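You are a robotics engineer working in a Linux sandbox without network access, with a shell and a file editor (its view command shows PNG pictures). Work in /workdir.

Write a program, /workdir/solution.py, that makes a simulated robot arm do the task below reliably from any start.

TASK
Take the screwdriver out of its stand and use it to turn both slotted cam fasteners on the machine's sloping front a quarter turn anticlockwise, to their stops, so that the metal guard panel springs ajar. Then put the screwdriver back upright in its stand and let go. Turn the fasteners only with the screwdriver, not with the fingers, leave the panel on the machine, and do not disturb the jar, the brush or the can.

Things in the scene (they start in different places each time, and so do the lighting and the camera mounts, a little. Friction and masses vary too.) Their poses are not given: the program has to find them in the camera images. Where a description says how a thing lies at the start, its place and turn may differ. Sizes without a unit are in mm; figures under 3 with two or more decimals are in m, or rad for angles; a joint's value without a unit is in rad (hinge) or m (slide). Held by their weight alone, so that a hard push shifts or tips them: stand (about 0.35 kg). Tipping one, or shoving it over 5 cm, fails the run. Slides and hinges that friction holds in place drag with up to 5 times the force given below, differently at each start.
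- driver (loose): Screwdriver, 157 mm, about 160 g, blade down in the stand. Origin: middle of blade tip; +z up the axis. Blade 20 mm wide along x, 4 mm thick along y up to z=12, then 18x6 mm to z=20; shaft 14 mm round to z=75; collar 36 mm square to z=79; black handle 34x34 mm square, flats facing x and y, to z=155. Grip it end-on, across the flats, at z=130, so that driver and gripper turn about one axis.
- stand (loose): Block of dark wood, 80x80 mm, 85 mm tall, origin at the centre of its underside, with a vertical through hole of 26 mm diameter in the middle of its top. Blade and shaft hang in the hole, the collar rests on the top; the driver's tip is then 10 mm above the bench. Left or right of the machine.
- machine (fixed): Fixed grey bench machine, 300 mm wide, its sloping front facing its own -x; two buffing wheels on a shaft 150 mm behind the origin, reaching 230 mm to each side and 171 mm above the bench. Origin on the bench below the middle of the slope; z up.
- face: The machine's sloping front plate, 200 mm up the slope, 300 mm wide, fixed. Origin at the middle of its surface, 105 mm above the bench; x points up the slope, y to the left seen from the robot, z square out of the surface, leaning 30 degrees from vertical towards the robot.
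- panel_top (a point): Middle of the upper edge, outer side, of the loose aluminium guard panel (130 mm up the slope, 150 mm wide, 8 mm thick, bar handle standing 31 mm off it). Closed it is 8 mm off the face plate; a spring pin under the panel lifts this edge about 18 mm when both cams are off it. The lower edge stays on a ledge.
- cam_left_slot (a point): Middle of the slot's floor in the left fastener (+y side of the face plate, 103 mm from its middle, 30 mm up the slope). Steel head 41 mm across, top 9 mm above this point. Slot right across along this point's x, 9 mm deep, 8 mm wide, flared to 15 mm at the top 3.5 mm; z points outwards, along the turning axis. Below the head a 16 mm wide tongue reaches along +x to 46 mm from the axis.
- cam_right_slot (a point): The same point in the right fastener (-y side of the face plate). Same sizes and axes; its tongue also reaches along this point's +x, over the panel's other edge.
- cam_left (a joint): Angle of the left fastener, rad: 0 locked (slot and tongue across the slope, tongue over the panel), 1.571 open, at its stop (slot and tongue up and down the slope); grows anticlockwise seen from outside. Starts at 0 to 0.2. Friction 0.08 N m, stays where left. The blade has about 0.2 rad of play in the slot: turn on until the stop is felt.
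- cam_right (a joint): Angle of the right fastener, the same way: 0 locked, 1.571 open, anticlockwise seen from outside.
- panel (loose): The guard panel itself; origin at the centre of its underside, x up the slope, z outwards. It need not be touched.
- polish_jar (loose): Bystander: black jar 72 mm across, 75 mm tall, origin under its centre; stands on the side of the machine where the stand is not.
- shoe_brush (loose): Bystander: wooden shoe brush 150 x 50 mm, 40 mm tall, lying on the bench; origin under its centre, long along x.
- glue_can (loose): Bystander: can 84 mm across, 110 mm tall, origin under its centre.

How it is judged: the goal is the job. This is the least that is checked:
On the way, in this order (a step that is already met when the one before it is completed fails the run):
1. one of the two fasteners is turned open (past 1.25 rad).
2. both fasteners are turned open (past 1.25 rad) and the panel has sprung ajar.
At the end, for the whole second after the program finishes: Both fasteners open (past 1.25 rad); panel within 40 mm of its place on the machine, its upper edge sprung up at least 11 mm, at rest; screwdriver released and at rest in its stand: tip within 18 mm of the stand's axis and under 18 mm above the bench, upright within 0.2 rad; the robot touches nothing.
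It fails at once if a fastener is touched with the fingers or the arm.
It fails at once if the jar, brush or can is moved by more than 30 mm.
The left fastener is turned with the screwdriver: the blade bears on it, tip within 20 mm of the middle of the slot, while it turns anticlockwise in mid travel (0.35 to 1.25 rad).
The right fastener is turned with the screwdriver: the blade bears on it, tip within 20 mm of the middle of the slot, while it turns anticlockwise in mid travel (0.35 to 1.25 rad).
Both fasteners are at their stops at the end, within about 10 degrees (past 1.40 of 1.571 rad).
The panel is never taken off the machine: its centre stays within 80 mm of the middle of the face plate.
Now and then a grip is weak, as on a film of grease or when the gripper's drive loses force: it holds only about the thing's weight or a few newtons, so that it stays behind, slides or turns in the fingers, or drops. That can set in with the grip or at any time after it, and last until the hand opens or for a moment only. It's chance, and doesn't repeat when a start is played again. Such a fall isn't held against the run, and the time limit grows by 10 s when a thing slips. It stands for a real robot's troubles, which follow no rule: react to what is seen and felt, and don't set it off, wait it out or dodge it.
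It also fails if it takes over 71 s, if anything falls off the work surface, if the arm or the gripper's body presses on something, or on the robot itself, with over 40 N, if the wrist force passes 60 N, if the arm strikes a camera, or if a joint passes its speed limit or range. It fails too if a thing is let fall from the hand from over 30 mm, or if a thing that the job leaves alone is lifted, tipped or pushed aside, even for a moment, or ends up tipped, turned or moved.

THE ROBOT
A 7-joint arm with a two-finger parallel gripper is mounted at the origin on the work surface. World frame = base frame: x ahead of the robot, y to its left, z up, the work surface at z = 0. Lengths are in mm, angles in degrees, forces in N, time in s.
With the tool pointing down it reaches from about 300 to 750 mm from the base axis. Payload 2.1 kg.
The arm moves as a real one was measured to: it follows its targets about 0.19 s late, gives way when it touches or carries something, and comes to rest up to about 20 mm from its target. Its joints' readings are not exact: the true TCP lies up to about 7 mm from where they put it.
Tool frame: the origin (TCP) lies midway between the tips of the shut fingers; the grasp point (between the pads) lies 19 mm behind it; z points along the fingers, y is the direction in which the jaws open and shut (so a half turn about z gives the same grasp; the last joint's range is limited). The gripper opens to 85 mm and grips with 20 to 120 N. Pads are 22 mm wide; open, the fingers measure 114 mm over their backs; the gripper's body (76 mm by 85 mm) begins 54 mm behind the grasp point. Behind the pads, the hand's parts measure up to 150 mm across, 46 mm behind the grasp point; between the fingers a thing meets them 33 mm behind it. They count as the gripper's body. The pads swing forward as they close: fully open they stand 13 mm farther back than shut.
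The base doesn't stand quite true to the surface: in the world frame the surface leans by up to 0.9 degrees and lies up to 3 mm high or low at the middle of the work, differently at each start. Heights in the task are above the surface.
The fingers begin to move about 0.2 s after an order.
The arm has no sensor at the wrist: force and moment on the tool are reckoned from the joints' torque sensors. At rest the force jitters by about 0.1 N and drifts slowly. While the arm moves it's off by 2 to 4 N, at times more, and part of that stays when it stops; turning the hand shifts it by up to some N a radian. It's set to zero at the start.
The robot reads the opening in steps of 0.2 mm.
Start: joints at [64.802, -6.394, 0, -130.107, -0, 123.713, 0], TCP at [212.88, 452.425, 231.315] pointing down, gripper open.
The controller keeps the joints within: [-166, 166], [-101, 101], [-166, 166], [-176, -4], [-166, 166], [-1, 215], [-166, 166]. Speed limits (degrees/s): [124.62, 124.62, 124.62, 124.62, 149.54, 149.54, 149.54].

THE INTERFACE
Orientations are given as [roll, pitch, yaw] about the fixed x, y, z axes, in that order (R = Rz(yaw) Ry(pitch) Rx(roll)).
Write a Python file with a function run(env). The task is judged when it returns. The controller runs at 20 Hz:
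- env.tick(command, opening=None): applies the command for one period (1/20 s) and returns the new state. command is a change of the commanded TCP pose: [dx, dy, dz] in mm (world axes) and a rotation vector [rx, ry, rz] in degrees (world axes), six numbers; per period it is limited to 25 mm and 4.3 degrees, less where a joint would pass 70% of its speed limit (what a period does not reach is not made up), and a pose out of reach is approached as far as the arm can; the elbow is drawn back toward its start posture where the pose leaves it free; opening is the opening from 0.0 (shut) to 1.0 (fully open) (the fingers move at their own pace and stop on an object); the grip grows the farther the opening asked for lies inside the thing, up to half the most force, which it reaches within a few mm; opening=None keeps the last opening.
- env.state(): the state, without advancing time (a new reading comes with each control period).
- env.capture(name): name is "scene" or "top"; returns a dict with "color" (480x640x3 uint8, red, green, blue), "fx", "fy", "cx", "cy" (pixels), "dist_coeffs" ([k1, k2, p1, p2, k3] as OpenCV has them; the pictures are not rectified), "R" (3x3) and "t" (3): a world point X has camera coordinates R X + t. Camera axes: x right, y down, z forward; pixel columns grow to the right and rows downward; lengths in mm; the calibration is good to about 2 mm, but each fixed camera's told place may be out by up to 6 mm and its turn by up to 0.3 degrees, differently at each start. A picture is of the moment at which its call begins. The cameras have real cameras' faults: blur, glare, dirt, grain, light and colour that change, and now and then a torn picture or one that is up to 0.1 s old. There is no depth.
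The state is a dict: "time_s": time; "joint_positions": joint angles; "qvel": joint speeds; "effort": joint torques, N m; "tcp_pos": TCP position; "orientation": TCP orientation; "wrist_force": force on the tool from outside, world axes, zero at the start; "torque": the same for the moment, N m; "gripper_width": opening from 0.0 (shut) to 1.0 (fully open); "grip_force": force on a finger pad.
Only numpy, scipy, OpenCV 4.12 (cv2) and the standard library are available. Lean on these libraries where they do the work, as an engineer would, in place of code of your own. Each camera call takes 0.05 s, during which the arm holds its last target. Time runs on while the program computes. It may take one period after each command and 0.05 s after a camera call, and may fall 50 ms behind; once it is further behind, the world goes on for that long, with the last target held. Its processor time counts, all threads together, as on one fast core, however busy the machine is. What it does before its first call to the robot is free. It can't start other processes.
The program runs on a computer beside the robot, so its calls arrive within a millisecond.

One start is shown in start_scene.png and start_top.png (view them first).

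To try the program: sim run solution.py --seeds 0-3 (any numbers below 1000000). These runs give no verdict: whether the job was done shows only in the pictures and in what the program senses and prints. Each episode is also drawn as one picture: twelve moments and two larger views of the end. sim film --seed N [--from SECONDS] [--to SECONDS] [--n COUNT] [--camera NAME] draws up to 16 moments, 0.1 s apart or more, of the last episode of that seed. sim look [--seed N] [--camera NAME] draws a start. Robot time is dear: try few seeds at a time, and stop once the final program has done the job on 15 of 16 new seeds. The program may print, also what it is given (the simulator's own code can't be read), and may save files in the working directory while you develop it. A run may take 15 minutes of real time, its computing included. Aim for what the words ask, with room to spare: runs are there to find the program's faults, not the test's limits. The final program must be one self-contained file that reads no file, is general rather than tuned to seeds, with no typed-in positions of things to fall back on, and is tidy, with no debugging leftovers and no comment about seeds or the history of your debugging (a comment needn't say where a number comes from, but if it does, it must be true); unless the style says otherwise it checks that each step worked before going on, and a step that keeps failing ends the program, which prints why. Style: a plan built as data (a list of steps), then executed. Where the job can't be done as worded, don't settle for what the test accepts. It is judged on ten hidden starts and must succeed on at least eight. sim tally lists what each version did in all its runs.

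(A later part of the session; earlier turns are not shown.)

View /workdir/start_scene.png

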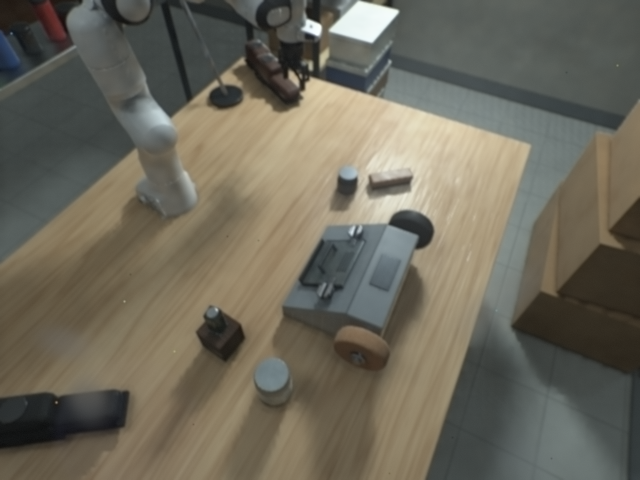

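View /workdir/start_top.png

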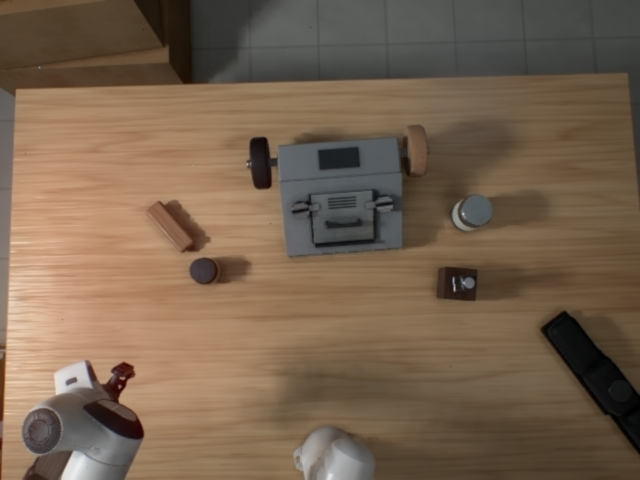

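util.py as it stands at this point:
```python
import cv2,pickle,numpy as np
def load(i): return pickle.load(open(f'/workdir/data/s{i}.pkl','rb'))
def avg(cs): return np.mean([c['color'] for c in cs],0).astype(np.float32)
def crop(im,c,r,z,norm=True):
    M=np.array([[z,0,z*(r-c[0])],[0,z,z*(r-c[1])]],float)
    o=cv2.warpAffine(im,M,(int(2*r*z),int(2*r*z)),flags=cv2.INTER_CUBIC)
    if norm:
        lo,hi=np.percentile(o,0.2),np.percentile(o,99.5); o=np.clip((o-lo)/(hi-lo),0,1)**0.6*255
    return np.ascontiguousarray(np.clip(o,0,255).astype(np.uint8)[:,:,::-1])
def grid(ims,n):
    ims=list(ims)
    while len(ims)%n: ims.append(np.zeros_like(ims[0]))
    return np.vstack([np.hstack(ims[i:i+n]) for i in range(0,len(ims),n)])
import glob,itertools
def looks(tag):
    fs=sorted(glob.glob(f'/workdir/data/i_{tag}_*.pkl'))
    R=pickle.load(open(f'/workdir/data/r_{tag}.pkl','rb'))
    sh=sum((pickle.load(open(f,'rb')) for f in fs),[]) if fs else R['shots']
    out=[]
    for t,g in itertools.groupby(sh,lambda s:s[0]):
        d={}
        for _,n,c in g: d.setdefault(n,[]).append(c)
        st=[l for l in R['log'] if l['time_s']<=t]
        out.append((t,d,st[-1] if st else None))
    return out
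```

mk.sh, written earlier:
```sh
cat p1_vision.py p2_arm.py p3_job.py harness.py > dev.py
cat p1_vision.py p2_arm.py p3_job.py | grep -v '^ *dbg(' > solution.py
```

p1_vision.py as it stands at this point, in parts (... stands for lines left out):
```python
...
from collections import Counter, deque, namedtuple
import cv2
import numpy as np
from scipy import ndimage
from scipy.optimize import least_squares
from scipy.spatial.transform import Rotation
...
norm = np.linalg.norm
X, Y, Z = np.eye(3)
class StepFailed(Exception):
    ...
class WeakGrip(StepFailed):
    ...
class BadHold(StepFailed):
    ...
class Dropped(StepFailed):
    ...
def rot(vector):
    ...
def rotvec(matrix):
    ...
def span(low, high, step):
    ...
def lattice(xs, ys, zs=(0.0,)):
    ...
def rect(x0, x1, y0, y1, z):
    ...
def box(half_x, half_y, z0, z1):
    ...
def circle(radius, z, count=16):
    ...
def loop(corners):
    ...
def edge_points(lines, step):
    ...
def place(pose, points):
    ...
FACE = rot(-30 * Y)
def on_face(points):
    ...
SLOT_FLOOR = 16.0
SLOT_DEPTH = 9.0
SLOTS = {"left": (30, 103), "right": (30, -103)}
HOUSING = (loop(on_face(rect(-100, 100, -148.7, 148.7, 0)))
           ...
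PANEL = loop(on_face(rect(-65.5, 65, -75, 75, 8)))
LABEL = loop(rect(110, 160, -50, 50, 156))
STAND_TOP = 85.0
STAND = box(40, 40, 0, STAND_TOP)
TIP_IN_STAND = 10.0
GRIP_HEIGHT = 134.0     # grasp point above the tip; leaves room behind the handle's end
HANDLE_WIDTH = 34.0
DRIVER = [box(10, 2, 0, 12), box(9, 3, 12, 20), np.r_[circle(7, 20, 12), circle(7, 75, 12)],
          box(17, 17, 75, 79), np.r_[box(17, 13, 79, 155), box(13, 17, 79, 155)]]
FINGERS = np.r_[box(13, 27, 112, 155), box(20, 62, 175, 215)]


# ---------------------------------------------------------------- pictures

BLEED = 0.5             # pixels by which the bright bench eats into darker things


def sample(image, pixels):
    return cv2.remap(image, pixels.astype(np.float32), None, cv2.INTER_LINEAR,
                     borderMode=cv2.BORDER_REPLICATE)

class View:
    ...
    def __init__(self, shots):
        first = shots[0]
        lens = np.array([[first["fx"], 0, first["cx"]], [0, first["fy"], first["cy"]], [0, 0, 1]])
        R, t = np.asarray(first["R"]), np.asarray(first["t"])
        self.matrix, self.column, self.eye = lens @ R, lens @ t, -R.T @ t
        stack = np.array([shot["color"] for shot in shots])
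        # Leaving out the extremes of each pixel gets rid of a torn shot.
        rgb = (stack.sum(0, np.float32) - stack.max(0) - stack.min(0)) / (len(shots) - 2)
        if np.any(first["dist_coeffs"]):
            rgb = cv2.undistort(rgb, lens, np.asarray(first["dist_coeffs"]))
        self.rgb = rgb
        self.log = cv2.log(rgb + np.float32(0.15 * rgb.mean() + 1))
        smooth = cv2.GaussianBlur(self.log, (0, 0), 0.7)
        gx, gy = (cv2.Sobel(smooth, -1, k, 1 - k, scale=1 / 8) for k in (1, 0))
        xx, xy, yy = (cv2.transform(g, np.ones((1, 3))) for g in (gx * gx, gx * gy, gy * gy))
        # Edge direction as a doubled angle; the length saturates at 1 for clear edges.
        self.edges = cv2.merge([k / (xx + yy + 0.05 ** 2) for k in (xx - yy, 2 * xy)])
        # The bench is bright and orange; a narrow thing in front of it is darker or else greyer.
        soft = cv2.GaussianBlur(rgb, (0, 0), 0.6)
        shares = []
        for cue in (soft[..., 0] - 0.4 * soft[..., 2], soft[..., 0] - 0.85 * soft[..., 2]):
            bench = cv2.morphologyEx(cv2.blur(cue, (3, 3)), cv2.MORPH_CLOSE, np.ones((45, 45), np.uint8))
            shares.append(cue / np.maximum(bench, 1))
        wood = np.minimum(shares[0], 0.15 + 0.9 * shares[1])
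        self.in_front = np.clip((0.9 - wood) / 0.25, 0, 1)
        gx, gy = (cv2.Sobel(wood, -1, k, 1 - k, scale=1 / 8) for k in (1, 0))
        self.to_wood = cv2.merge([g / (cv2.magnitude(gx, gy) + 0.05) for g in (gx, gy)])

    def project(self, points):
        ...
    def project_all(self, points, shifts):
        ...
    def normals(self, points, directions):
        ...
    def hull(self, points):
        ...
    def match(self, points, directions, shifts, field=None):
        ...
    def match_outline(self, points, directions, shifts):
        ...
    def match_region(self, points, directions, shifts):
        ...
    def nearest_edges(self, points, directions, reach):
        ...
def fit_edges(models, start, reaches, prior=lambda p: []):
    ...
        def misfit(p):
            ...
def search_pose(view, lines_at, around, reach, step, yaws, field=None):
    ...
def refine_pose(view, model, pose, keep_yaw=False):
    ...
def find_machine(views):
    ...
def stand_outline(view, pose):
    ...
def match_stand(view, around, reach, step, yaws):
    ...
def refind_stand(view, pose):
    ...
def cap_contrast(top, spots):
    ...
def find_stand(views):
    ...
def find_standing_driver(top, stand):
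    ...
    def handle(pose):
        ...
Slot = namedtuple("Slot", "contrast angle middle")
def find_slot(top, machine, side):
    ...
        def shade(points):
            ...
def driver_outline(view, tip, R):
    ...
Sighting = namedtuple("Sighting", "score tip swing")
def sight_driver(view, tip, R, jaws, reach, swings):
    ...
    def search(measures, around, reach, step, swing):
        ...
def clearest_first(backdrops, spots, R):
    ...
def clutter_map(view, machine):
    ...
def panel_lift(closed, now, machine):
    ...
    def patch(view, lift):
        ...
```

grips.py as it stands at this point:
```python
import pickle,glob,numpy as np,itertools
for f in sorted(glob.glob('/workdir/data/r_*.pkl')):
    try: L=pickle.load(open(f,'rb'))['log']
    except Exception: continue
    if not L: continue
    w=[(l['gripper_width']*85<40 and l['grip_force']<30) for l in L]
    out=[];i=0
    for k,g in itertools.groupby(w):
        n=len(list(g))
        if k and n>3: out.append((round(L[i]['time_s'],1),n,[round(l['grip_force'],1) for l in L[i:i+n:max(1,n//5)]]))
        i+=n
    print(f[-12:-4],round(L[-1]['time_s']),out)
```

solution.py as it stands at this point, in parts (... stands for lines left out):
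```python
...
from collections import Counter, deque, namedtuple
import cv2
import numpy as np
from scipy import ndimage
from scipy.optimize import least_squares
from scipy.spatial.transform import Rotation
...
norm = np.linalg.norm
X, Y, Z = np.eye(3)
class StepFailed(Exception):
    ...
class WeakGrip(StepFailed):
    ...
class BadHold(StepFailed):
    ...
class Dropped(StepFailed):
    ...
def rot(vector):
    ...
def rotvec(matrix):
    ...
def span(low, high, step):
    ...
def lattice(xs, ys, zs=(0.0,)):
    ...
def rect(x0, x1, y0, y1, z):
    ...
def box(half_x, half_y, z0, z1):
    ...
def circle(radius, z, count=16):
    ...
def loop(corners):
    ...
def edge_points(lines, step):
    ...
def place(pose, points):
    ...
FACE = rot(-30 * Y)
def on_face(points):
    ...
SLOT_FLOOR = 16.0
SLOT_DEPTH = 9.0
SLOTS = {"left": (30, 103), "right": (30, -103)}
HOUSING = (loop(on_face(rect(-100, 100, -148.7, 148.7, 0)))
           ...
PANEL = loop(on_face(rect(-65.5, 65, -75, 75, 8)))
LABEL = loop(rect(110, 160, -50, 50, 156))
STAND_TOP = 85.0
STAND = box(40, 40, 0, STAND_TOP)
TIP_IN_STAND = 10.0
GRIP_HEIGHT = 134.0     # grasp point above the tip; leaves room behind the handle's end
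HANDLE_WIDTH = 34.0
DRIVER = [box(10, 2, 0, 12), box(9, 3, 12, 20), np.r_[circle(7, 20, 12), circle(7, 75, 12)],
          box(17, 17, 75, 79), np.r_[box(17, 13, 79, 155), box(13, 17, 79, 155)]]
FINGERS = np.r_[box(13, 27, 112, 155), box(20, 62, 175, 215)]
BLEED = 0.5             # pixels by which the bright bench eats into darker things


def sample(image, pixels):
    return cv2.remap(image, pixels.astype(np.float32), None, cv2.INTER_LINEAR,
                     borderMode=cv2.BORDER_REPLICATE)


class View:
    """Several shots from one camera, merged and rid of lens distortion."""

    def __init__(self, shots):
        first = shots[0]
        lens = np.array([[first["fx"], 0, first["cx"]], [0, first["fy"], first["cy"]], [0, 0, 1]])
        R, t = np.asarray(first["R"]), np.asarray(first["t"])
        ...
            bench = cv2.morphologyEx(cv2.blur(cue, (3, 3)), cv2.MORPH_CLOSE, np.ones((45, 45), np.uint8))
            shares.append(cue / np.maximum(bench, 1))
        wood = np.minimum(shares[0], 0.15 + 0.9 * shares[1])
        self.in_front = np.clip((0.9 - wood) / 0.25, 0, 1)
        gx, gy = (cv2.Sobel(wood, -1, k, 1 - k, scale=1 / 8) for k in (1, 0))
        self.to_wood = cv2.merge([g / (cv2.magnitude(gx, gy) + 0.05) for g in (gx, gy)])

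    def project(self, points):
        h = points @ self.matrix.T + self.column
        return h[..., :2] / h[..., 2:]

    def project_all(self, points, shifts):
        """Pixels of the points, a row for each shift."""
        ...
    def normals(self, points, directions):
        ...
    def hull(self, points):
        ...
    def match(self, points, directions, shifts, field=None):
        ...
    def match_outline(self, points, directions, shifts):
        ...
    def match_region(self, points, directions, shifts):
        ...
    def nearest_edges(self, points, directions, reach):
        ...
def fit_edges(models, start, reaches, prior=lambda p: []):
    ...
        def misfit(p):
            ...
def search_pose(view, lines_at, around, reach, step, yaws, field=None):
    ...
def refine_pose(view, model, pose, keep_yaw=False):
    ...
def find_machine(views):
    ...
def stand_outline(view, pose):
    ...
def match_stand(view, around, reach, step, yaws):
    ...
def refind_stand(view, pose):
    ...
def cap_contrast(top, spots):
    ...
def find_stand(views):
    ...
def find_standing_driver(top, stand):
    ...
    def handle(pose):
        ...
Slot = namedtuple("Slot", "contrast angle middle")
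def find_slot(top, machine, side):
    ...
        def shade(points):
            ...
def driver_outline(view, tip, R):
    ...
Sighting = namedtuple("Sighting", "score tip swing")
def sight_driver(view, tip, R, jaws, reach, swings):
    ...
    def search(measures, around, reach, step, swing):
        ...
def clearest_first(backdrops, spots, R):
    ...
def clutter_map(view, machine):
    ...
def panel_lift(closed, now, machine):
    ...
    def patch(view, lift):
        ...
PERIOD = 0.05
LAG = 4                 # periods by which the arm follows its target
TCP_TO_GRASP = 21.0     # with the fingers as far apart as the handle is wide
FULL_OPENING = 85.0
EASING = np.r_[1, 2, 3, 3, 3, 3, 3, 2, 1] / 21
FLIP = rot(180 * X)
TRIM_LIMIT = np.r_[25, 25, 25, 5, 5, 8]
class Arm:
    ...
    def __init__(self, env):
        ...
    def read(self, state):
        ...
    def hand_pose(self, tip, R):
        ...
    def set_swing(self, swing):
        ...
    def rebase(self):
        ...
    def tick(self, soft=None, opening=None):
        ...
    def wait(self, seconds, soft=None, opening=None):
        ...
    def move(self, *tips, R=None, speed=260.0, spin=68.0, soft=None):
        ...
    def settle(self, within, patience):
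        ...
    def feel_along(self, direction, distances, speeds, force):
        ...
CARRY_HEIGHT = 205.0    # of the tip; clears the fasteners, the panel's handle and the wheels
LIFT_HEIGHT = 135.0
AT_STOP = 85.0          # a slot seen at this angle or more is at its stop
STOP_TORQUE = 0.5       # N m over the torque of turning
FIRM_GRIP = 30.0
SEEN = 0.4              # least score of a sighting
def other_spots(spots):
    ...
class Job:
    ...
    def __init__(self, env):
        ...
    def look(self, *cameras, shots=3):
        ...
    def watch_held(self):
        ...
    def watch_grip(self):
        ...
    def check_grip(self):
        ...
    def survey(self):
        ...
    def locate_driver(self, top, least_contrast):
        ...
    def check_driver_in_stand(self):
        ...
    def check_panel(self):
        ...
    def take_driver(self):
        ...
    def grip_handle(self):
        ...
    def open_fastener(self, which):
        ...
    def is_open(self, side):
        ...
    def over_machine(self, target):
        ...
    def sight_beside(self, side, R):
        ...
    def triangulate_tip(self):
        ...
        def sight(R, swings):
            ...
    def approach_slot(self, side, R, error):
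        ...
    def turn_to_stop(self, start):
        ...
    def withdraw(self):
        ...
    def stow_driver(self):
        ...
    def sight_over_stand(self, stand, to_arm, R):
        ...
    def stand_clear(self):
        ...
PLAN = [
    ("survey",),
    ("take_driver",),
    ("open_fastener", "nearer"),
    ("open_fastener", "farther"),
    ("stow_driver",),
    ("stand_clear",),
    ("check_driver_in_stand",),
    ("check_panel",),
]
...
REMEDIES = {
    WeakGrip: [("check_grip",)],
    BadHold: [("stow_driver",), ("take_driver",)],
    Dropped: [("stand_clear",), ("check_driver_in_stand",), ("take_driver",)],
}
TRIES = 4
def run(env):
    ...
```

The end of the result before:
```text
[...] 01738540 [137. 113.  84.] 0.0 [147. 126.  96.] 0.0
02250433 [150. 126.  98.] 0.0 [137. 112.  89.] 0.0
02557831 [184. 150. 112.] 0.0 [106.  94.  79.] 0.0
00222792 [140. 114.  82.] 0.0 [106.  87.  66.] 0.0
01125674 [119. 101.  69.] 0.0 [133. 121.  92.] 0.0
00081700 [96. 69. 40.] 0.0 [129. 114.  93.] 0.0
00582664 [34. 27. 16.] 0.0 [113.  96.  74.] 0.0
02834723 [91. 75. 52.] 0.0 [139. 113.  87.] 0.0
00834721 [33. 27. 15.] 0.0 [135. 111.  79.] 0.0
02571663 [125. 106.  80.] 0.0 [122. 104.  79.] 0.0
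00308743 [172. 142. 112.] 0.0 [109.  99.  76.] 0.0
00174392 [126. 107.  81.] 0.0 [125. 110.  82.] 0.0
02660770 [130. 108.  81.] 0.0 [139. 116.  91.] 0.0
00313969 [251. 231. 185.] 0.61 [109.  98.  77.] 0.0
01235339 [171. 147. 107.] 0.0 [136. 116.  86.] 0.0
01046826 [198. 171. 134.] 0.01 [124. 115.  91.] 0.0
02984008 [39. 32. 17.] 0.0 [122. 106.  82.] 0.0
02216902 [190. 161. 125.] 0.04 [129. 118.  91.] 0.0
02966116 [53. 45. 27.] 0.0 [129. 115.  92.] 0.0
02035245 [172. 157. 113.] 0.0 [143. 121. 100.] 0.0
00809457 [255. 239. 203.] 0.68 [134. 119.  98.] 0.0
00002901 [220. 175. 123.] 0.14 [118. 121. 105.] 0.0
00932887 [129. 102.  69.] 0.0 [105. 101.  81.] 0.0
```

```bash
cd /workdir; cp p1_vision.py p1_old.py; python3 - <<'E'
s=open('p1_vision.py').read()
a=s.index("        # The bench is bright and orange"); b=s.index("        self.in_front =")
new='''        # The bench is bright and orange; a narrow thing in front of it is darker or else greyer.
        red, green, blue = cv2.split(cv2.GaussianBlur(rgb, (0, 0), 0.6))
        bench = lambda cue: cv2.morphologyEx(cv2.blur(cue, (3, 3)), cv2.MORPH_CLOSE, np.ones((45, 45), np.uint8))
        share = lambda cue: cue / np.maximum(bench(cue), 1)
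        by_colour = np.minimum(share(red - 0.4 * blue), 0.15 + 0.9 * share(red - 0.85 * blue))
        # Where the bench is overexposed its colour is lost, and only brightness is left to go by.
        clipped = np.clip((bench(green) - LO) / WID, 0, 1)
        wood = (1 - clipped) * by_colour + clipped * (1 - GAIN * (1 - share(green)))
'''
s=s[:a]+new+s[b:]
s=s.replace("BLEED = 0.5 ","LO,WID,GAIN=225,20,1.5\nBLEED = 0.5 ")
open('p1_vision.py','w').write(s)
E
cat > mkcases.py <<'E'
from util import *; from p1_vision import *
cases=[]
for f in sorted(glob.glob('data/r_*.pkl')):
    tag=f[7:-4]
    try: L=looks(tag); M=pickle.load(open(f,'rb'))['marks']
    except Exception: continue
    M=[m for m in M if m[0]=='sight']; Ls=[l for l in L if list(l[1])==['scene','top']]
    if len(M)!=len(Ls): print('skip',tag,len(M),len(Ls)); continue
    for m,(t,d,st) in zip(M,Ls):
        hand=Rotation.from_euler('xyz',st['orientation'],degrees=True).as_matrix(); R=hand@rot(180*X)
        tip=st['tcp_pos']-21*hand[:,2]-134*R[:,2]
        cases.append((tag,t,d,tip,R,m[2]))
pickle.dump(cases,open('/tmp/cases.pkl','wb')); print(len(cases))
E
python3 mkcases.py
cat > tsat.py <<'E'
import sys,importlib,pickle,numpy as np
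from multiprocessing import Pool
import p1_old,p1_vision
C=pickle.load(open('/tmp/cases.pkl','rb'))
def one(a):
    i,level,par=a; tag,t,d,tip,R,fits=C[i]
    P=p1_old if par is None else p1_vision
    if par: P.LO,P.WID,P.GAIN=par
    sh=d['top']
    if level:
        v=p1_old.View(sh); c=v.project(tip).astype(int); g=np.percentile(sh[0]['color'][max(c[1]-30,0):c[1]+30,c[0]-30:c[0]+30,1],80)
        sh=[dict(s,color=np.uint8(np.clip(s['color']*(level/g),0,255))) for s in sh]
    v=P.View(sh); s=P.sight_driver(v,tip,R,R[:,1],28,P.span(-12,12,4))
    ray=tip-v.eye; ray/=np.linalg.norm(ray); e=s.tip-fits['top'][1]; e-=ray*(e@ray)
    return s.score,np.linalg.norm(e),s.swing,(s.tip-tip)@R
if __name__=='__main__':
    np.set_printoptions(precision=1,suppress=True,linewidth=220)
    good=[i for i,c in enumerate(C) if c[5]['top'][0]>0.55 and c[0]!='00809457']; bad=[i for i,c in enumerate(C) if c[0]=='00809457' and c[1]>30]
    with Pool(4) as p:
        for par in eval(sys.argv[1]):
            print('==',par)
            for level in (0,220,240,255,275):
                r=p.map(one,[(i,level,par) for i in good]); s=np.array([k[0] for k in r]); e=np.array([k[1] for k in r]); w=np.array([k[2] for k in r])
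                print(level,len(r),'score min %.2f med %.2f'%(s.min(),np.median(s)),'err med %.1f 90%% %.1f max %.1f'%(np.median(e),np.percentile(e,90),e.max()),'n>2.5:',(e>2.5).sum(),'rej',((s<.4)|(abs(w)>7)).sum())
            for k in p.map(one,[(i,0,par) for i in bad]): print('   %.2f'%k[0],k[2],k[3])
E
nproc; python3 tsat.py "[None,(225,20,1.5),(215,20,2.0)]"
```

```text
50
4
== None
0 35 score min 0.56 med 0.76 err med 0.3 90% 1.1 max 1.2 n>2.5: 0 rej 0
220 35 score min 0.54 med 0.76 err med 0.4 90% 1.1 max 1.3 n>2.5: 0 rej 0
240 35 score min 0.47 med 0.71 err med 0.6 90% 1.4 max 2.6 n>2.5: 1 rej 0
255 35 score min 0.43 med 0.64 err med 0.8 90% 2.9 max 5.8 n>2.5: 4 rej 1
275 35 score min 0.38 med 0.54 err med 1.7 90% 13.5 max 18.7 n>2.5: 11 rej 3
   0.70 2.5 [-7.3  1.  -0. ]
   0.42 6.0 [-23.4 -22.1  13.9]
   0.39 -2.0 [-11.6 -22.2  13.5]
   0.36 6.0 [-28.8 -23.9  16.4]
   0.39 -2.0 [-13.3 -21.9  14.4]
   0.43 -1.5 [-13.4 -22.2  13.9]
   0.35 4.5 [-19.8 -24.1  15.6]
== (225, 20, 1.5)
0 35 score min 0.56 med 0.76 err med 0.3 90% 1.2 max 6.5 n>2.5: 1 rej 0
220 35 score min 0.35 med 0.76 err med 0.5 90% 1.0 max 16.6 n>2.5: 1 rej 1
240 35 score min 0.26 med 0.76 err med 0.5 90% 1.3 max 6.1 n>2.5: 1 rej 1
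255 35 score min 0.37 med 0.79 err med 0.5 90% 1.5 max 20.8 n>2.5: 3 rej 1
275 35 score min 0.42 med 0.82 err med 0.6 90% 2.8 max 22.4 n>2.5: 5 rej 0
   0.71 2.0 [-7.1  0.2 -1. ]
   0.51 0.5 [-4.9 -3.6  3. ]
   0.49 -1.5 [-0.8 -2.7  1.5]
   0.53 2.0 [-9.3 -5.   5.1]
   0.50 0.5 [-5.2 -4.3  3.4]
   0.47 -2.0 [-1.2 -1.5  3.4]
   0.55 2.0 [-10.1  -4.6   5.1]
== (215, 20, 2.0)
0 35 score min 0.56 med 0.76 err med 0.4 90% 1.2 max 6.5 n>2.5: 1 rej 0
220 35 score min 0.26 med 0.78 err med 0.5 90% 1.2 max 6.1 n>2.5: 1 rej 1
240 35 score min 0.26 med 0.79 err med 0.8 90% 1.7 max 26.2 n>2.5: 3 rej 1
255 35 score min 0.29 med 0.82 err med 0.8 90% 2.0 max 20.7 n>2.5: 3 rej 1
275 35 score min 0.41 med 0.83 err med 0.6 90% 2.9 max 22.4 n>2.5: 5 rej 0
   0.75 1.0 [-7.3  0.6 -1.2]
   0.51 0.5 [-4.6 -3.9  3.1]
   0.51 -2.0 [ 0.2 -1.8  3.2]
   0.55 2.0 [-9.6 -5.2  5.3]
   0.50 0.5 [-5.2 -4.3  3.4]
   0.49 -2.5 [ 0.  -1.7  3.2]
   0.56 2.0 [-10.4  -4.8   5.3]
```

```bash
cd /workdir; python3 - <<'E'
s=open('p1_vision.py').read()
a=s.index("        by_colour = np.min"); b=s.index("        self.in_front =")
new='''        # Where the bench is overexposed its colour fades, and brightness has to count for more.
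        clipped = np.clip((bench(green) - LO) / WID, 0, 1)
        darker = np.maximum(1 - share(red - 0.4 * blue), (1 - share(green)) * GAIN * clipped)
        greyer = (0.85 - 0.9 * share(red - 0.85 * blue)) * (1 - FADE * clipped)
        wood = 1 - np.maximum(darker, greyer)
'''
s=s[:a]+new+s[b:]
s=s.replace("LO,WID,GAIN=225,20,1.5","LO,WID,GAIN,FADE=225,20,1.5,0")
open('p1_vision.py','w').write(s)
E
sed -i 's/P.LO,P.WID,P.GAIN=par/P.LO,P.WID,P.GAIN,P.FADE=par/' tsat.py; python3 tsat.py "[(225,20,1.5,0),(225,20,1.5,0.4),(220,30,2,0.4),(230,25,2,0.7)]"
```

```text
== (225, 20, 1.5, 0)
0 35 score min 0.56 med 0.76 err med 0.3 90% 1.1 max 5.8 n>2.5: 1 rej 0
220 35 score min 0.31 med 0.76 err med 0.4 90% 1.1 max 16.5 n>2.5: 1 rej 1
240 35 score min 0.28 med 0.74 err med 0.5 90% 1.6 max 5.8 n>2.5: 3 rej 1
255 35 score min 0.39 med 0.74 err med 0.7 90% 1.9 max 5.8 n>2.5: 2 rej 2
275 35 score min 0.27 med 0.67 err med 0.9 90% 4.9 max 24.8 n>2.5: 6 rej 5
   0.70 2.0 [-7.1  0.2 -1. ]
   0.47 0.5 [-4.8 -3.3  2.8]
   0.48 -2.5 [ 0.6 -1.8  3.1]
   0.47 2.0 [-9.6 -4.7  5. ]
   0.46 0.5 [-5.2 -4.   3.3]
   0.46 -2.0 [-1.2 -1.5  3.4]
   0.47 2.0 [-10.4  -3.7   4.7]
== (225, 20, 1.5, 0.4)
0 35 score min 0.56 med 0.76 err med 0.3 90% 1.2 max 5.8 n>2.5: 1 rej 0
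220 35 score min 0.34 med 0.76 err med 0.4 90% 1.1 max 18.0 n>2.5: 1 rej 1
240 35 score min 0.26 med 0.76 err med 0.6 90% 1.5 max 5.8 n>2.5: 2 rej 1
255 35 score min 0.38 med 0.75 err med 0.8 90% 1.7 max 5.8 n>2.5: 2 rej 3
275 35 score min 0.33 med 0.75 err med 0.9 90% 4.8 max 24.5 n>2.5: 6 rej 2
   0.70 2.0 [-7.   0.5 -1.1]
   0.50 0.5 [-4.9 -3.6  3. ]
   0.49 -2.0 [-0.2 -2.8  1.5]
   0.52 2.0 [-9.3 -4.7  4.9]
   0.49 0.5 [-5.2 -4.3  3.4]
   0.47 -2.0 [-1.2 -1.5  3.4]
   0.52 2.0 [-10.4  -4.    4.9]
== (220, 30, 2, 0.4)
0 35 score min 0.56 med 0.76 err med 0.4 90% 1.2 max 5.8 n>2.5: 1 rej 0
220 35 score min 0.31 med 0.76 err med 0.4 90% 1.1 max 17.7 n>2.5: 1 rej 1
240 35 score min 0.26 med 0.76 err med 0.7 90% 1.5 max 5.8 n>2.5: 2 rej 1
255 35 score min 0.29 med 0.78 err med 0.5 90% 1.6 max 26.4 n>2.5: 3 rej 3
275 35 score min 0.33 med 0.79 err med 0.8 90% 4.0 max 30.5 n>2.5: 5 rej 2
   0.72 2.0 [-7.1  0.2 -1. ]
   0.50 0.5 [-4.9 -3.8  3.1]
   0.51 -2.5 [ 0.8 -1.9  3.1]
   0.53 2.0 [-9.6 -4.9  5.1]
   0.49 0.5 [-5.2 -4.3  3.4]
   0.49 -2.0 [-1.2 -1.5  3.4]
   0.53 2.0 [-10.4  -4.5   5.2]
== (230, 25, 2, 0.7)
0 35 score min 0.56 med 0.76 err med 0.3 90% 1.2 max 5.8 n>2.5: 1 rej 0
220 35 score min 0.40 med 0.76 err med 0.4 90% 1.1 max 16.3 n>2.5: 1 rej 0
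240 35 score min 0.26 med 0.75 err med 0.6 90% 1.3 max 2.9 n>2.5: 1 rej 1
255 35 score min 0.29 med 0.76 err med 0.6 90% 1.8 max 6.1 n>2.5: 2 rej 1
275 35 score min 0.41 med 0.83 err med 0.8 90% 2.7 max 25.8 n>2.5: 5 rej 0
   0.70 3.0 [-7.9  1.2 -0.2]
   0.51 0.5 [-4.6 -3.9  3.1]
   0.51 -2.0 [ 0.2 -1.8  3.2]
   0.55 2.0 [-9.6 -5.2  5.3]
   0.50 0.5 [-5.2 -4.3  3.4]
   0.49 -2.0 [-1.2 -1.5  3.4]
   0.56 2.0 [-10.4  -4.8   5.3]
```

```bash
cd /workdir; cat > tsat2.py <<'E'
from tsat import *; from util import *
P=p1_vision; P.LO,P.WID,P.GAIN,P.FADE=eval(sys.argv[1])
good=[i for i,c in enumerate(C) if c[5]['top'][0]>0.55 and c[0]!='00809457']
ims=[]
for level in (0,220,255,275):
  with Pool(4) as p: r=p.map(one,[(i,level,eval(sys.argv[1])) for i in good])
  for i,k in zip(good,r):
    if k[1]>2.5:
        tag,t,d,tip,R,fits=C[i]; sh=d['top']
        if level:
            v=p1_old.View(sh); c=v.project(tip).astype(int); g=np.percentile(sh[0]['color'][max(c[1]-30,0):c[1]+30,c[0]-30:c[0]+30,1],80)
            sh=[dict(s,color=np.uint8(np.clip(s['color']*(level/g),0,255))) for s in sh]
        v=P.View(sh); cc=v.project(tip+30*R[:,2]); im=crop(v.rgb,cc,32,4,False); RR=P.rot(R[:,1]*k[2])@R; tp=tip+R@k[3]
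        for Q in P.driver_outline(v,tp,RR)[0][::2]: cv2.circle(im,tuple(((v.project(tp+RR@Q)-cc+32)*4).round().astype(int)),1,(0,255,0),-1)
        cv2.putText(im,'%s %d %.2f %.1f'%(tag[:5],level,k[0],k[1]),(2,14),0,.5,(255,0,0)); ims+=[im,crop(cv2.merge([v.in_front*255]*3),cc,32,4,False)]
cv2.imwrite('z.png',grid(ims,6))
E
python3 tsat2.py "(230,25,2,0.7)"
```

View /workdir/z.png

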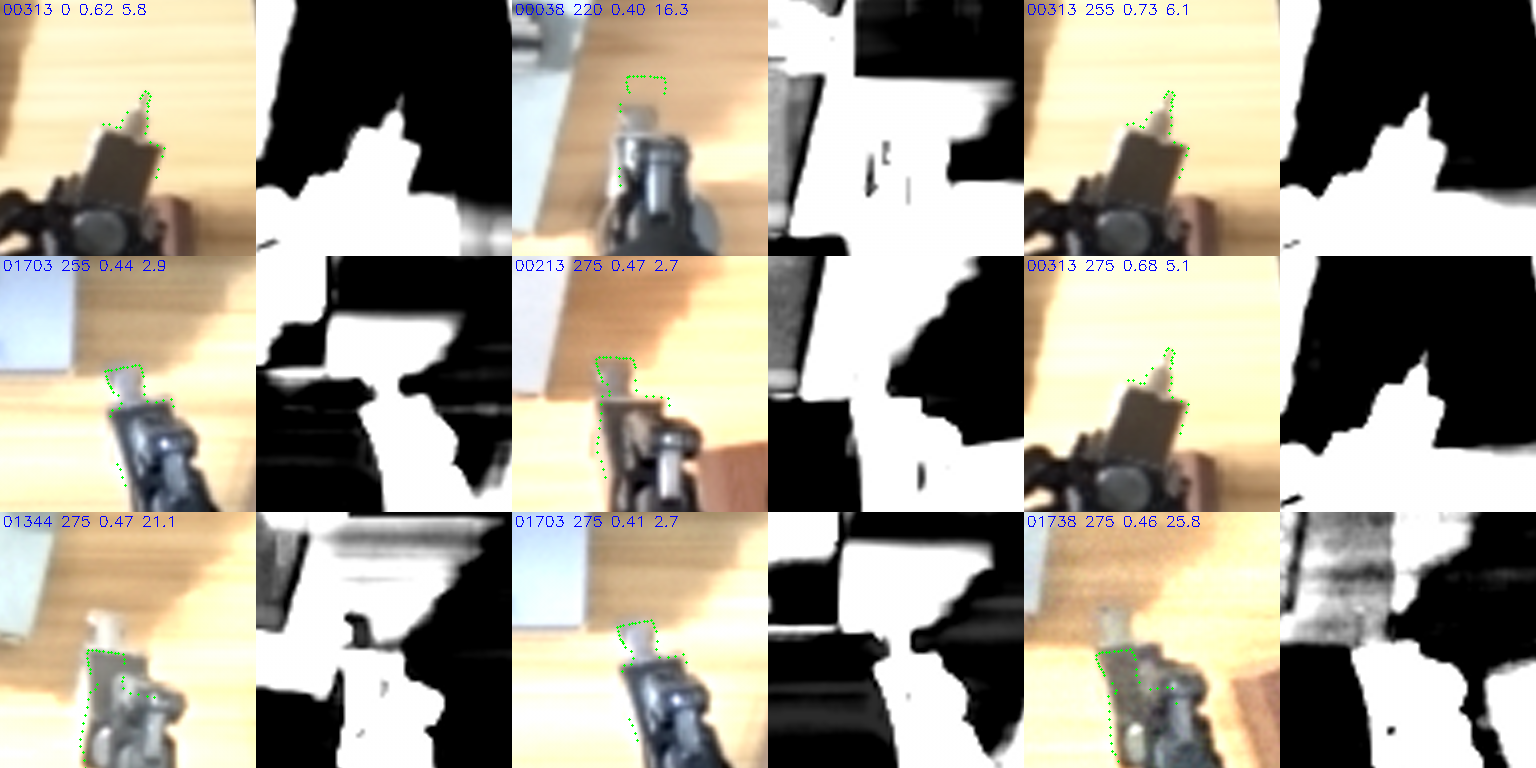

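```bash
cd /workdir; python3 - <<'E'
s=open('p1_vision.py').read()
a=s.index("        # The bench is bright and orange"); b=s.index("    def project(self")
s=s[:a]+'''        wood = woodiness(rgb)
        self.in_front = np.clip((0.9 - wood) / 0.25, 0, 1)
        gx, gy = (cv2.Sobel(wood, -1, k, 1 - k, scale=1 / 8) for k in (1, 0))
        self.to_wood = cv2.merge([g / (cv2.magnitude(gx, gy) + 0.05) for g in (gx, gy)])

'''+s[b:]
s=s.replace("LO,WID,GAIN,FADE=225,20,1.5,0\n","")
s=s.replace('''class View:''','''def woodiness(rgb):
    """1 on the bright orange bench, less on narrow things in front of it: they are darker or greyer."""
    def bench(cue):
        return cv2.morphologyEx(cv2.blur(cue, (3, 3)), cv2.MORPH_CLOSE, np.ones((45, 45), np.uint8))

    def lack(cue):
        return 1 - cue / np.maximum(bench(cue), 1)

    red, green, blue = cv2.split(cv2.GaussianBlur(rgb, (0, 0), 0.6))
    # Where the bench is overexposed its colour fades, and brightness has to count for more.
    clipped = np.clip((bench(green) - 230) / 25, 0, 1)
    darker = np.maximum(lack(red - 0.4 * blue), 2 * clipped * lack(green))
    greyer = (0.9 * lack(red - 0.85 * blue) - 0.05) * (1 - 0.7 * clipped)
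    return 1 - np.maximum(darker, greyer)


class View:''',1)
open('p1_vision.py','w').write(s)
E
sh mk.sh; python3 -m pyflakes solution.py 2>&1 | head; awk 'length>110{print FILENAME": "FNR": "length}' solution.py; grep -n dbg solution.py; wc -l solution.py; sim run dev.py --seeds 56,53
```

```text
solution.py: 781: 114
921 solution.py
seed 56: ran (43.93 s, 0.73 s of it while the program computed)
  peaks (forces smoothed over 0.04 s; joint_speed as a share of its limit): {'wrist_N': 14.57, 'joint_speed': 0.61}
  printed:
      0.0 cap 0.8 [ 0.4  2.  13.2]
      0.0 survey [549.9 -43.4   5.2] [ 426.1 -335.     5.2] [ 426.1 -330.4   18.4] [7.5 8.  7.1 9.5]
      6.9 closed 33.63 58.83 [ 2.3 -2.8 -0.1] [-3.1 -0.9 -0.3]
     10.9 sight 0.68 0.79 0.16 2.0 [-6.   1.6  4.9] 0.63
     15.4 touch [0.6 2.5 1.8]
     17.8 stop 120.16 [20.9  1.3 21.6] [0.3 0.5 0.4 0.3 0.2 0.2 0.5 0.8]
     20.2 slot 0.75 89.0
     22.5 sight 0.78 0.75 0.34 1.5 [-4.5 -2.2  3.5] 0.58
     26.6 touch [-0.4 -1.  -1.4]
     29.2 stop 122.08 [13.8 -0.8 15. ] [0.4 0.4 0.5 0.4 0.5 0.5 0.8 1.1]
     31.6 slot 0.83 90.5
     34.5 stow sight 0.67 0.0
     34.5 stow [ 0.3 -0.1  0. ] [ 0.8 -5.1  0. ]
     39.7 hole True [  0.2  -1.1 -75.2]
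     42.1 stand [ 425.8 -334.8    5.2]
     42.1 cap 0.81 [  0.3   0.5 -13.1]
     42.1 panel 16.0
    Both fasteners are at their stops, the panel is ajar and the driver is in its stand.
    rec 00809457
seed 53: ran (51.38 s, 0.88 s of it while the program computed)
  peaks (forces smoothed over 0.04 s; joint_speed as a share of its limit): {'wrist_N': 13.86, 'joint_speed': 0.55}
  printed:
      0.0 cap 0.8 [ 1.5  0.9 14. ]
      0.0 survey [495.4  56.   10.1] [ 466.3 -287.3   -7.2] [ 468.2 -281.8    6.8] [ 7.9  9.5  8.2 11. ]
      6.8 closed 33.16 59.93 [ 3.1 -1.6  0.7] [3.9 1.1 0.4]
     10.4 sight 0.71 0.77 0.2 1.0 [-3.1 -4.1  5.1] 3.71
    open_fastener nearer: the blade does not meet the right fastener
     17.3 slot 0.82 12.5
     19.1 sight 0.7 0.77 0.2 2.0 [-4.5 -2.9  6.7] 4.36
     23.2 touch [0.5 4.7 1.1]
     25.5 stop 117.55 [14.2 -0.3 15.1] [1.2 1.3 1.2 1.2 1.4 1.4 1.7 1.9]
     27.9 slot 0.89 90.5
     30.1 sight 0.69 0.75 0.29 2.0 [-0.8 -7.7  9.7] 1.15
     33.9 touch [-2.4  1.1  3.3]
     36.5 stop 123.91 [11.3 -2.6 14.1] [1.4 1.4 1.1 1.2 1.3 1.5 1.7 2. ]
     39.0 slot 0.77 90.5
     41.9 stow sight 0.7 0.0
     41.9 stow [-0.2  0.1  0. ] [ 2.6 -1.   0. ]
     47.1 hole True [  0.2  -0.2 -75.5]
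     49.5 stand [ 466.3 -287.2   -7.2]
     49.5 cap 0.82 [  1.    1.1 -30. ]
     49.5 panel 17.0
    Both fasteners are at their stops, the panel is ajar and the driver is in its stand.
    rec 01046826
seed 53 drawn, picture: /workdir/pics/film_70_53.png
seed 56 drawn, picture: /workdir/pics/film_70_56.png
2 run
```

```bash
cd /workdir; cat show.py; python3 show.py 01046826 11.2 15.6 2; python3 show.py 01046826 20 23.4 2
```

```text
import sys,pickle,numpy as np
from scipy.spatial.transform import Rotation as Rot
np.set_printoptions(precision=1,suppress=True,linewidth=200,floatmode='fixed',sign=' ')
L=pickle.load(open(f'data/r_{sys.argv[1]}.pkl','rb'))['log']; t0,t1=map(float,sys.argv[2:4]); n=int(sys.argv[4]) if len(sys.argv)>4 else 1
L=[l for l in L if t0<=l['time_s']<=t1]; F=np.diag([1,-1,-1.])
H=lambda l:Rot.from_euler('xyz',l['orientation'],degrees=True).as_matrix()@F
R0=H(L[0]); tip=lambda l:l['tcp_pos']-113*H(l)[:,2]; c=np.zeros(6)
for i,l in enumerate(L):
    if i: c+=l['cmd']
    if i%n==0: print('%.2f'%l['time_s'],(tip(l)-tip(L[0]))@R0,'cmd',c[:3]@R0,'rot',Rot.from_matrix(R0.T@H(l)).as_rotvec(degrees=True),'%.1f'%(c[3:]@R0[:,2]),'F',(l['wrist_force']-L[0]['wrist_force'])@R0,'Tz %.2f e7 %.2f w %.1f g %.0f'%(l['torque']@R0[:,2],l['effort'][6],l['gripper_width']*85,l['grip_force']))
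11.23 [ 0.0  0.0  0.0] cmd [ 0.0  0.0  0.0] rot [ 0.0  0.0  0.0] 0.0 F [ 0.0  0.0  0.0] Tz -0.36 e7 0.23 w 33.2 g 60
11.33 [-4.8  9.1 -7.4] cmd [-10.2  15.9 -13.4] rot [-0.2 -0.4  0.5] -0.1 F [ 0.5 -1.1 -1.0] Tz -0.54 e7 -0.07 w 33.2 g 60
11.43 [-14.1  22.2 -19.1] cmd [-20.3  31.8 -26.9] rot [-0.4 -0.7  0.7] -0.1 F [-0.1 -1.1 -1.5] Tz -0.59 e7 -0.09 w 33.2 g 60
11.53 [-26.0  37.0 -32.6] cmd [-29.3  46.3 -39.1] rot [-0.5 -0.8  0.8] -0.2 F [ 1.3 -0.5 -2.3] Tz -0.81 e7 -0.40 w 33.2 g 60
11.63 [-37.2  51.7 -45.8] cmd [-35.7  56.8 -48.0] rot [-0.6 -0.8  0.9] -0.3 F [ 1.5  2.8 -1.2] Tz -0.63 e7 -0.24 w 33.2 g 60
11.73 [-46.2  64.4 -57.6] cmd [-39.3  63.3 -53.4] rot [-0.8 -0.7  1.0] -0.5 F [ 1.4  1.0 -2.3] Tz -0.79 e7 -0.32 w 33.2 g 60
11.83 [-52.3  73.9 -67.1] cmd [-40.1  66.0 -55.3] rot [-0.9 -0.4  0.8] -0.9 F [-0.3  1.8 -1.9] Tz -0.53 e7 -0.05 w 33.2 g 60
11.93 [-55.1  79.7 -73.7] cmd [-40.0  67.1 -54.9] rot [-1.0 -0.2  0.5] -1.4 F [-0.4  1.7 -2.4] Tz -0.44 e7 -0.01 w 33.2 g 60
12.03 [-55.2  82.6 -77.2] cmd [-40.1  66.7 -52.8] rot [-1.0 -0.0  0.1] -1.7 F [ 0.2  2.0 -3.1] Tz -0.44 e7 0.03 w 33.2 g 60
12.13 [-54.5  84.0 -78.0] cmd [-40.5  66.0 -50.9] rot [-0.9 -0.0 -0.4] -1.7 F [ 0.4  1.3 -2.9] Tz -0.49 e7 -0.00 w 33.2 g 60
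12.23 [-54.1  84.9 -77.5] cmd [-41.0  65.2 -49.6] rot [-0.8  0.1 -0.7] -1.7 F [ 0.9  0.8 -2.6] Tz -0.57 e7 -0.07 w 33.2 g 60
12.33 [-54.2  85.7 -77.0] cmd [-41.6  64.3 -48.1] rot [-0.6  0.2 -0.9] -1.6 F [ 0.8  1.2 -2.9] Tz -0.51 e7 -0.04 w 33.2 g 60
12.43 [-54.2  86.5 -76.3] cmd [-42.2  61.2 -50.5] rot [-0.5  0.2 -1.0] -1.4 F [ 0.5  1.6 -2.7] Tz -0.45 e7 0.07 w 33.2 g 60
12.53 [-54.1  87.4 -75.6] cmd [-42.9  58.4 -52.4] rot [-0.4  0.1 -0.9] -1.4 F [ 0.6  1.5 -2.5] Tz -0.48 e7 -0.01 w 33.2 g 60
12.63 [-54.0  87.4 -75.9] cmd [-43.5  55.7 -53.8] rot [-0.3  0.1 -0.8] -1.3 F [ 0.9  1.6 -2.4] Tz -0.52 e7 0.05 w 33.2 g 60
12.73 [-54.3  85.2 -77.3] cmd [-43.9  53.7 -55.5] rot [-0.4 -0.0 -0.7] -1.3 F [ 0.8  1.6 -2.6] Tz -0.49 e7 -0.03 w 33.2 g 60
12.83 [-54.8  82.2 -78.9] cmd [-44.1  51.9 -58.1] rot [-0.5 -0.1 -0.7] -1.2 F [ 0.4  1.7 -2.0] Tz -0.43 e7 0.06 w 33.2 g 60
12.93 [-55.2  79.7 -80.5] cmd [-44.3  49.9 -62.2] rot [-0.5 -0.2 -0.7] -1.2 F [ 0.3  2.2 -2.1] Tz -0.38 e7 0.13 w 33.2 g 60
13.03 [-55.6  77.8 -82.0] cmd [-44.2  48.3 -65.9] rot [-0.4 -0.2 -0.7] -1.2 F [ 0.0  2.6 -2.3] Tz -0.32 e7 0.16 w 33.2 g 60
13.13 [-56.3  75.8 -83.9] cmd [-43.9  47.5 -69.2] rot [-0.3 -0.3 -0.7] -1.2 F [ 0.2  2.4 -1.8] Tz -0.36 e7 0.10 w 33.2 g 60
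13.23 [-56.8  74.0 -86.4] cmd [-43.4  47.0 -72.1] rot [-0.3 -0.3 -0.7] -1.2 F [ 0.2  1.4 -2.0] Tz -0.43 e7 0.08 w 33.2 g 60
13.33 [-56.9  72.6 -89.2] cmd [-43.0  46.7 -74.6] rot [-0.4 -0.3 -0.6] -1.2 F [-0.3  1.4 -1.8] Tz -0.37 e7 0.14 w 33.2 g 60
13.43 [-56.5  71.6 -92.1] cmd [-42.8  46.1 -77.0] rot [-0.5 -0.2 -0.6] -1.2 F [-0.1  0.4 -1.9] Tz -0.47 e7 -0.07 w 33.2 g 60
13.53 [-56.1  70.6 -94.9] cmd [-42.8  45.2 -79.4] rot [-0.6 -0.2 -0.6] -1.2 F [-0.0  0.1 -1.5] Tz -0.50 e7 -0.08 w 33.2 g 60
13.63 [-55.9  69.9 -97.6] cmd [-42.8  44.3 -81.9] rot [-0.6 -0.2 -0.7] -1.2 F [-0.9 -0.0 -2.1] Tz -0.41 e7 -0.07 w 33.2 g 60
13.73 [ -55.8   69.5 -100.0] cmd [-43.0  43.0 -84.2] rot [-0.6 -0.2 -0.7] -1.1 F [-0.6  0.5 -2.4] Tz -0.39 e7 -0.03 w 33.2 g 60
13.83 [ -55.8   69.0 -102.4] cmd [-43.1  41.5 -86.3] rot [-0.6 -0.2 -0.8] -1.1 F [-1.1  0.9 -2.5] Tz -0.30 e7 -0.02 w 33.2 g 60
13.93 [ -55.8   68.0 -104.8] cmd [-43.3  40.0 -88.5] rot [-0.6 -0.2 -0.8] -1.0 F [-1.1  0.7 -3.0] Tz -0.31 e7 -0.11 w 33.2 g 60
14.03 [ -55.9   66.6 -107.1] cmd [-43.5  38.6 -90.7] rot [-0.6 -0.2 -0.9] -0.9 F [-1.3 -0.1 -2.9] Tz -0.36 e7 -0.10 w 33.2 g 60
14.13 [ -56.1   65.4 -109.3] cmd [-43.5  37.3 -93.0] rot [-0.6 -0.2 -0.9] -0.8 F [-1.6  0.6 -1.9] Tz -0.39 e7 -0.29 w 33.2 g 60
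14.23 [ -55.6   66.5 -110.4] cmd [-43.9  35.4 -94.8] rot [-0.4 -0.3 -0.9] -0.7 F [-0.9  0.7 -2.3] Tz -0.43 e7 -0.39 w 33.2 g 60
14.33 [ -55.5   67.3 -111.3] cmd [-44.0  33.5 -96.5] rot [-0.2 -0.4 -1.0] -0.6 F [-1.3  0.5 -1.3] Tz -0.42 e7 -0.47 w 33.2 g 60
14.43 [ -55.6   67.5 -112.1] cmd [-44.2  31.8 -97.9] rot [-0.1 -0.4 -1.0] -0.4 F [-1.0  1.4 -3.4] Tz -0.44 e7 -0.55 w 33.2 g 60
14.53 [ -55.8   67.5 -113.4] cmd [-44.3  29.8 -98.8] rot [-0.1 -0.4 -0.9] -0.3 F [-1.3  1.6 -3.3] Tz -0.44 e7 -0.42 w 33.2 g 60
14.63 [ -55.8   67.4 -114.4] cmd [-44.4  27.8 -99.4] rot [-0.1 -0.4 -0.8] -0.3 F [-1.7  2.7 -3.1] Tz -0.35 e7 -0.46 w 33.2 g 60
14.73 [ -55.8   67.3 -114.9] cmd [-44.5  25.9 -99.9] rot [-0.1 -0.4 -0.7] -0.3 F [-1.6  3.4 -3.1] Tz -0.35 e7 -0.44 w 33.2 g 60
14.83 [ -55.7   67.3 -115.0] cmd [ -44.7   24.0 -100.3] rot [-0.1 -0.4 -0.6] -0.3 F [-1.8  4.2 -2.7] Tz -0.36 e7 -0.33 w 33.2 g 60
14.93 [ -55.7   67.2 -115.0] cmd [ -44.8   22.2 -100.7] rot [-0.1 -0.3 -0.5] -0.4 F [-2.0  4.4 -2.5] Tz -0.37 e7 -0.28 w 33.2 g 60
15.03 [ -55.7   67.1 -115.0] cmd [ -45.0   20.4 -101.1] rot [-0.1 -0.3 -0.4] -0.4 F [-2.1  5.1 -2.3] Tz -0.36 e7 -0.27 w 33.2 g 60
15.13 [ -55.6   67.0 -115.0] cmd [ -45.2   18.5 -101.5] rot [-0.1 -0.3 -0.4] -0.5 F [-2.1  5.4 -2.1] Tz -0.38 e7 -0.25 w 33.2 g 61
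15.23 [ -55.7   66.9 -115.1] cmd [ -45.5   16.7 -102.0] rot [-0.1 -0.3 -0.3] -0.7 F [-2.1  6.0 -2.0] Tz -0.40 e7 -0.17 w 33.2 g 61
15.33 [ -55.6   66.9 -115.1] cmd [ -45.7   14.8 -102.5] rot [-0.1 -0.3 -0.3] -0.8 F [-2.3  6.7 -2.0] Tz -0.38 e7 -0.06 w 33.2 g 61
15.43 [ -55.6   66.8 -115.1] cmd [ -46.0   13.0 -103.1] rot [-0.1 -0.3 -0.3] -0.9 F [-2.2  7.3 -1.7] Tz -0.40 e7 -0.08 w 33.2 g 61
15.53 [ -55.6   66.7 -115.1] cmd [ -46.2   11.2 -103.7] rot [-0.1 -0.3 -0.2] -1.1 F [-2.3  7.9 -1.7] Tz -0.39 e7 0.06 w 33.2 g 61
20.00 [ 0.0  0.0  0.0] cmd [ 0.0  0.0  0.0] rot [ 0.0  0.0  0.0] 0.0 F [ 0.0  0.0  0.0] Tz -0.28 e7 0.25 w 33.2 g 61
20.10 [ -9.5  15.9 -10.4] cmd [ -9.3  16.5 -13.8] rot [ 0.2 -0.2  0.1] 0.0 F [ 0.3  0.8 -2.0] Tz -0.34 e7 0.07 w 33.2 g 61
20.20 [-20.2  32.7 -23.3] cmd [-17.5  31.6 -26.4] rot [ 0.2 -0.2  0.2] 0.0 F [-0.7  1.8 -1.2] Tz -0.19 e7 0.38 w 33.2 g 61
20.30 [-30.2  48.5 -37.0] cmd [-23.3  42.5 -35.6] rot [ 0.1 -0.2  0.3] 0.0 F [ 0.4  2.8 -2.5] Tz -0.32 e7 0.08 w 33.2 g 61
20.40 [-38.1  61.5 -49.9] cmd [-26.1  49.1 -41.5] rot [-0.1 -0.1  0.4] -0.0 F [ 0.5  3.4  0.6] Tz -0.34 e7 0.08 w 33.2 g 61
20.50 [-42.9  70.7 -60.6] cmd [-25.9  51.6 -43.9] rot [-0.5 -0.0  0.5] -0.0 F [-0.0  2.3 -0.1] Tz -0.36 e7 0.05 w 33.2 g 61
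20.60 [-44.0  76.1 -68.1] cmd [-24.4  52.5 -43.8] rot [-0.7  0.0  0.5] -0.1 F [ 0.3  1.0 -0.9] Tz -0.48 e7 0.00 w 33.2 g 61
20.70 [-41.7  78.6 -72.1] cmd [-24.2  52.0 -41.9] rot [-0.7 -0.2  0.4] -0.2 F [ 1.2  1.2 -0.8] Tz -0.49 e7 -0.03 w 33.2 g 61
20.80 [-39.5  80.1 -73.1] cmd [-24.8  51.3 -40.1] rot [-0.6 -0.4  0.3] -0.2 F [ 0.9  0.6 -0.9] Tz -0.44 e7 0.09 w 33.2 g 61
20.90 [-38.7  81.0 -72.7] cmd [-25.1  50.5 -38.9] rot [-0.5 -0.5  0.3] -0.2 F [ 0.5  0.6 -0.4] Tz -0.46 e7 0.05 w 33.2 g 61
21.00 [-37.9  81.4 -72.2] cmd [-25.9  49.6 -37.4] rot [-0.4 -0.6  0.3] -0.2 F [ 0.6  0.7 -0.5] Tz -0.44 e7 0.09 w 33.2 g 61
21.10 [-37.0  82.1 -71.2] cmd [-27.2  46.5 -40.5] rot [-0.2 -0.6  0.2] -0.1 F [ 0.6  1.2  0.1] Tz -0.40 e7 -0.05 w 33.2 g 61
21.20 [-36.6  82.9 -70.5] cmd [-28.4  43.9 -42.7] rot [-0.0 -0.6  0.1] -0.0 F [ 1.0  1.0 -0.6] Tz -0.45 e7 -0.11 w 33.2 g 61
21.30 [-37.1  82.4 -71.4] cmd [-29.3  41.6 -44.5] rot [ 0.1 -0.6  0.1] 0.0 F [ 0.6  1.0 -0.4] Tz -0.40 e7 -0.11 w 33.2 g 61
21.40 [-38.5  80.1 -73.4] cmd [-29.7  39.7 -46.5] rot [ 0.1 -0.6  0.1] 0.1 F [ 0.5  1.3 -0.6] Tz -0.38 e7 -0.14 w 33.2 g 61
21.50 [-39.9  77.6 -75.4] cmd [-29.7  37.8 -49.9] rot [ 0.1 -0.6  0.0] 0.2 F [ 0.6  1.2 -1.5] Tz -0.41 e7 -0.16 w 33.2 g 61
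21.60 [-40.7  75.6 -77.2] cmd [-29.6  35.8 -54.1] rot [ 0.1 -0.6 -0.0] 0.3 F [ 1.4  1.7 -1.4] Tz -0.46 e7 -0.46 w 33.2 g 61
21.70 [-41.4  73.8 -78.9] cmd [-29.4  34.4 -57.7] rot [ 0.3 -0.7 -0.1] 0.4 F [ 1.8  1.9 -1.6] Tz -0.50 e7 -0.64 w 33.2 g 61
21.80 [-42.1  71.9 -81.0] cmd [-28.7  33.7 -60.8] rot [ 0.4 -0.7 -0.2] 0.6 F [ 1.8  1.5 -1.6] Tz -0.53 e7 -0.66 w 33.2 g 61
21.90 [-42.7  70.4 -83.5] cmd [-27.9  33.4 -63.4] rot [ 0.3 -0.6 -0.3] 0.8 F [ 1.8  1.9 -1.1] Tz -0.49 e7 -0.86 w 33.2 g 61
22.00 [-42.6  69.4 -86.2] cmd [-27.2  32.9 -65.6] rot [ 0.3 -0.6 -0.3] 1.1 F [ 1.2  1.7 -1.0] Tz -0.43 e7 -0.92 w 33.2 g 61
22.10 [-42.3  68.5 -89.0] cmd [-26.6  32.2 -67.8] rot [ 0.2 -0.6 -0.3] 1.3 F [ 1.2  1.8 -1.0] Tz -0.44 e7 -0.87 w 33.2 g 61
22.20 [-41.8  67.4 -91.6] cmd [-26.3  31.4 -70.2] rot [ 0.1 -0.6 -0.1] 1.4 F [ 1.2  1.9 -0.8] Tz -0.43 e7 -0.82 w 33.2 g 61
22.30 [-41.2  66.4 -94.0] cmd [-26.2  30.5 -72.6] rot [ 0.1 -0.6  0.1] 1.5 F [ 1.2  2.3 -0.9] Tz -0.40 e7 -0.85 w 33.2 g 61
22.40 [-40.7  65.8 -96.3] cmd [-26.4  29.4 -75.0] rot [ 0.1 -0.6  0.2] 1.5 F [ 1.1  2.4 -1.5] Tz -0.37 e7 -0.71 w 33.2 g 61
22.50 [-40.5  65.3 -98.6] cmd [-26.5  28.1 -77.2] rot [ 0.1 -0.6  0.3] 1.5 F [ 1.0  2.7 -1.2] Tz -0.34 e7 -0.68 w 33.2 g 61
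22.60 [ -40.4   64.8 -100.9] cmd [-26.8  26.6 -79.4] rot [ 0.1 -0.6  0.3] 1.5 F [ 0.9  2.3 -1.7] Tz -0.35 e7 -0.75 w 33.2 g 61
22.70 [ -40.5   63.9 -103.3] cmd [-27.0  25.1 -81.5] rot [ 0.1 -0.6  0.3] 1.5 F [ 0.7  2.2 -1.7] Tz -0.32 e7 -0.73 w 33.2 g 61
22.80 [ -40.7   62.6 -105.6] cmd [-27.2  23.7 -83.7] rot [ 0.1 -0.6  0.3] 1.5 F [ 0.5  1.9 -1.8] Tz -0.34 e7 -0.73 w 33.2 g 61
22.90 [ -40.6   62.0 -107.6] cmd [-27.3  22.3 -86.0] rot [ 0.2 -0.6  0.3] 1.5 F [ 1.2  2.2 -2.8] Tz -0.44 e7 -0.86 w 33.2 g 61
23.00 [ -40.7   62.0 -109.3] cmd [-27.6  20.5 -87.8] rot [ 0.3 -0.7  0.3] 1.5 F [ 0.7  2.5 -2.3] Tz -0.40 e7 -0.71 w 33.2 g 61
23.10 [ -40.7   62.0 -110.8] cmd [-27.8  18.7 -89.7] rot [ 0.4 -0.7  0.3] 1.5 F [ 0.2  1.4  2.8] Tz -0.48 e7 -0.89 w 33.2 g 61
23.20 [ -40.5   62.0 -110.9] cmd [-28.1  17.0 -91.3] rot [ 0.5 -0.7  0.3] 1.5 F [-0.6  1.0  6.9] Tz -0.48 e7 -0.91 w 33.2 g 62
23.30 [ -40.5   62.0 -110.9] cmd [-27.8  17.6 -93.8] rot [ 0.5 -0.6  0.3] 3.2 F [-0.8  0.9  8.9] Tz -0.48 e7 -1.01 w 33.2 g 62
23.40 [ -40.4   62.2 -111.0] cmd [-27.8  17.7 -93.8] rot [ 0.7 -0.6  1.1] 6.2 F [-1.3  0.1 10.6] Tz -0.46 e7 -0.95 w 33.2 g 63
```

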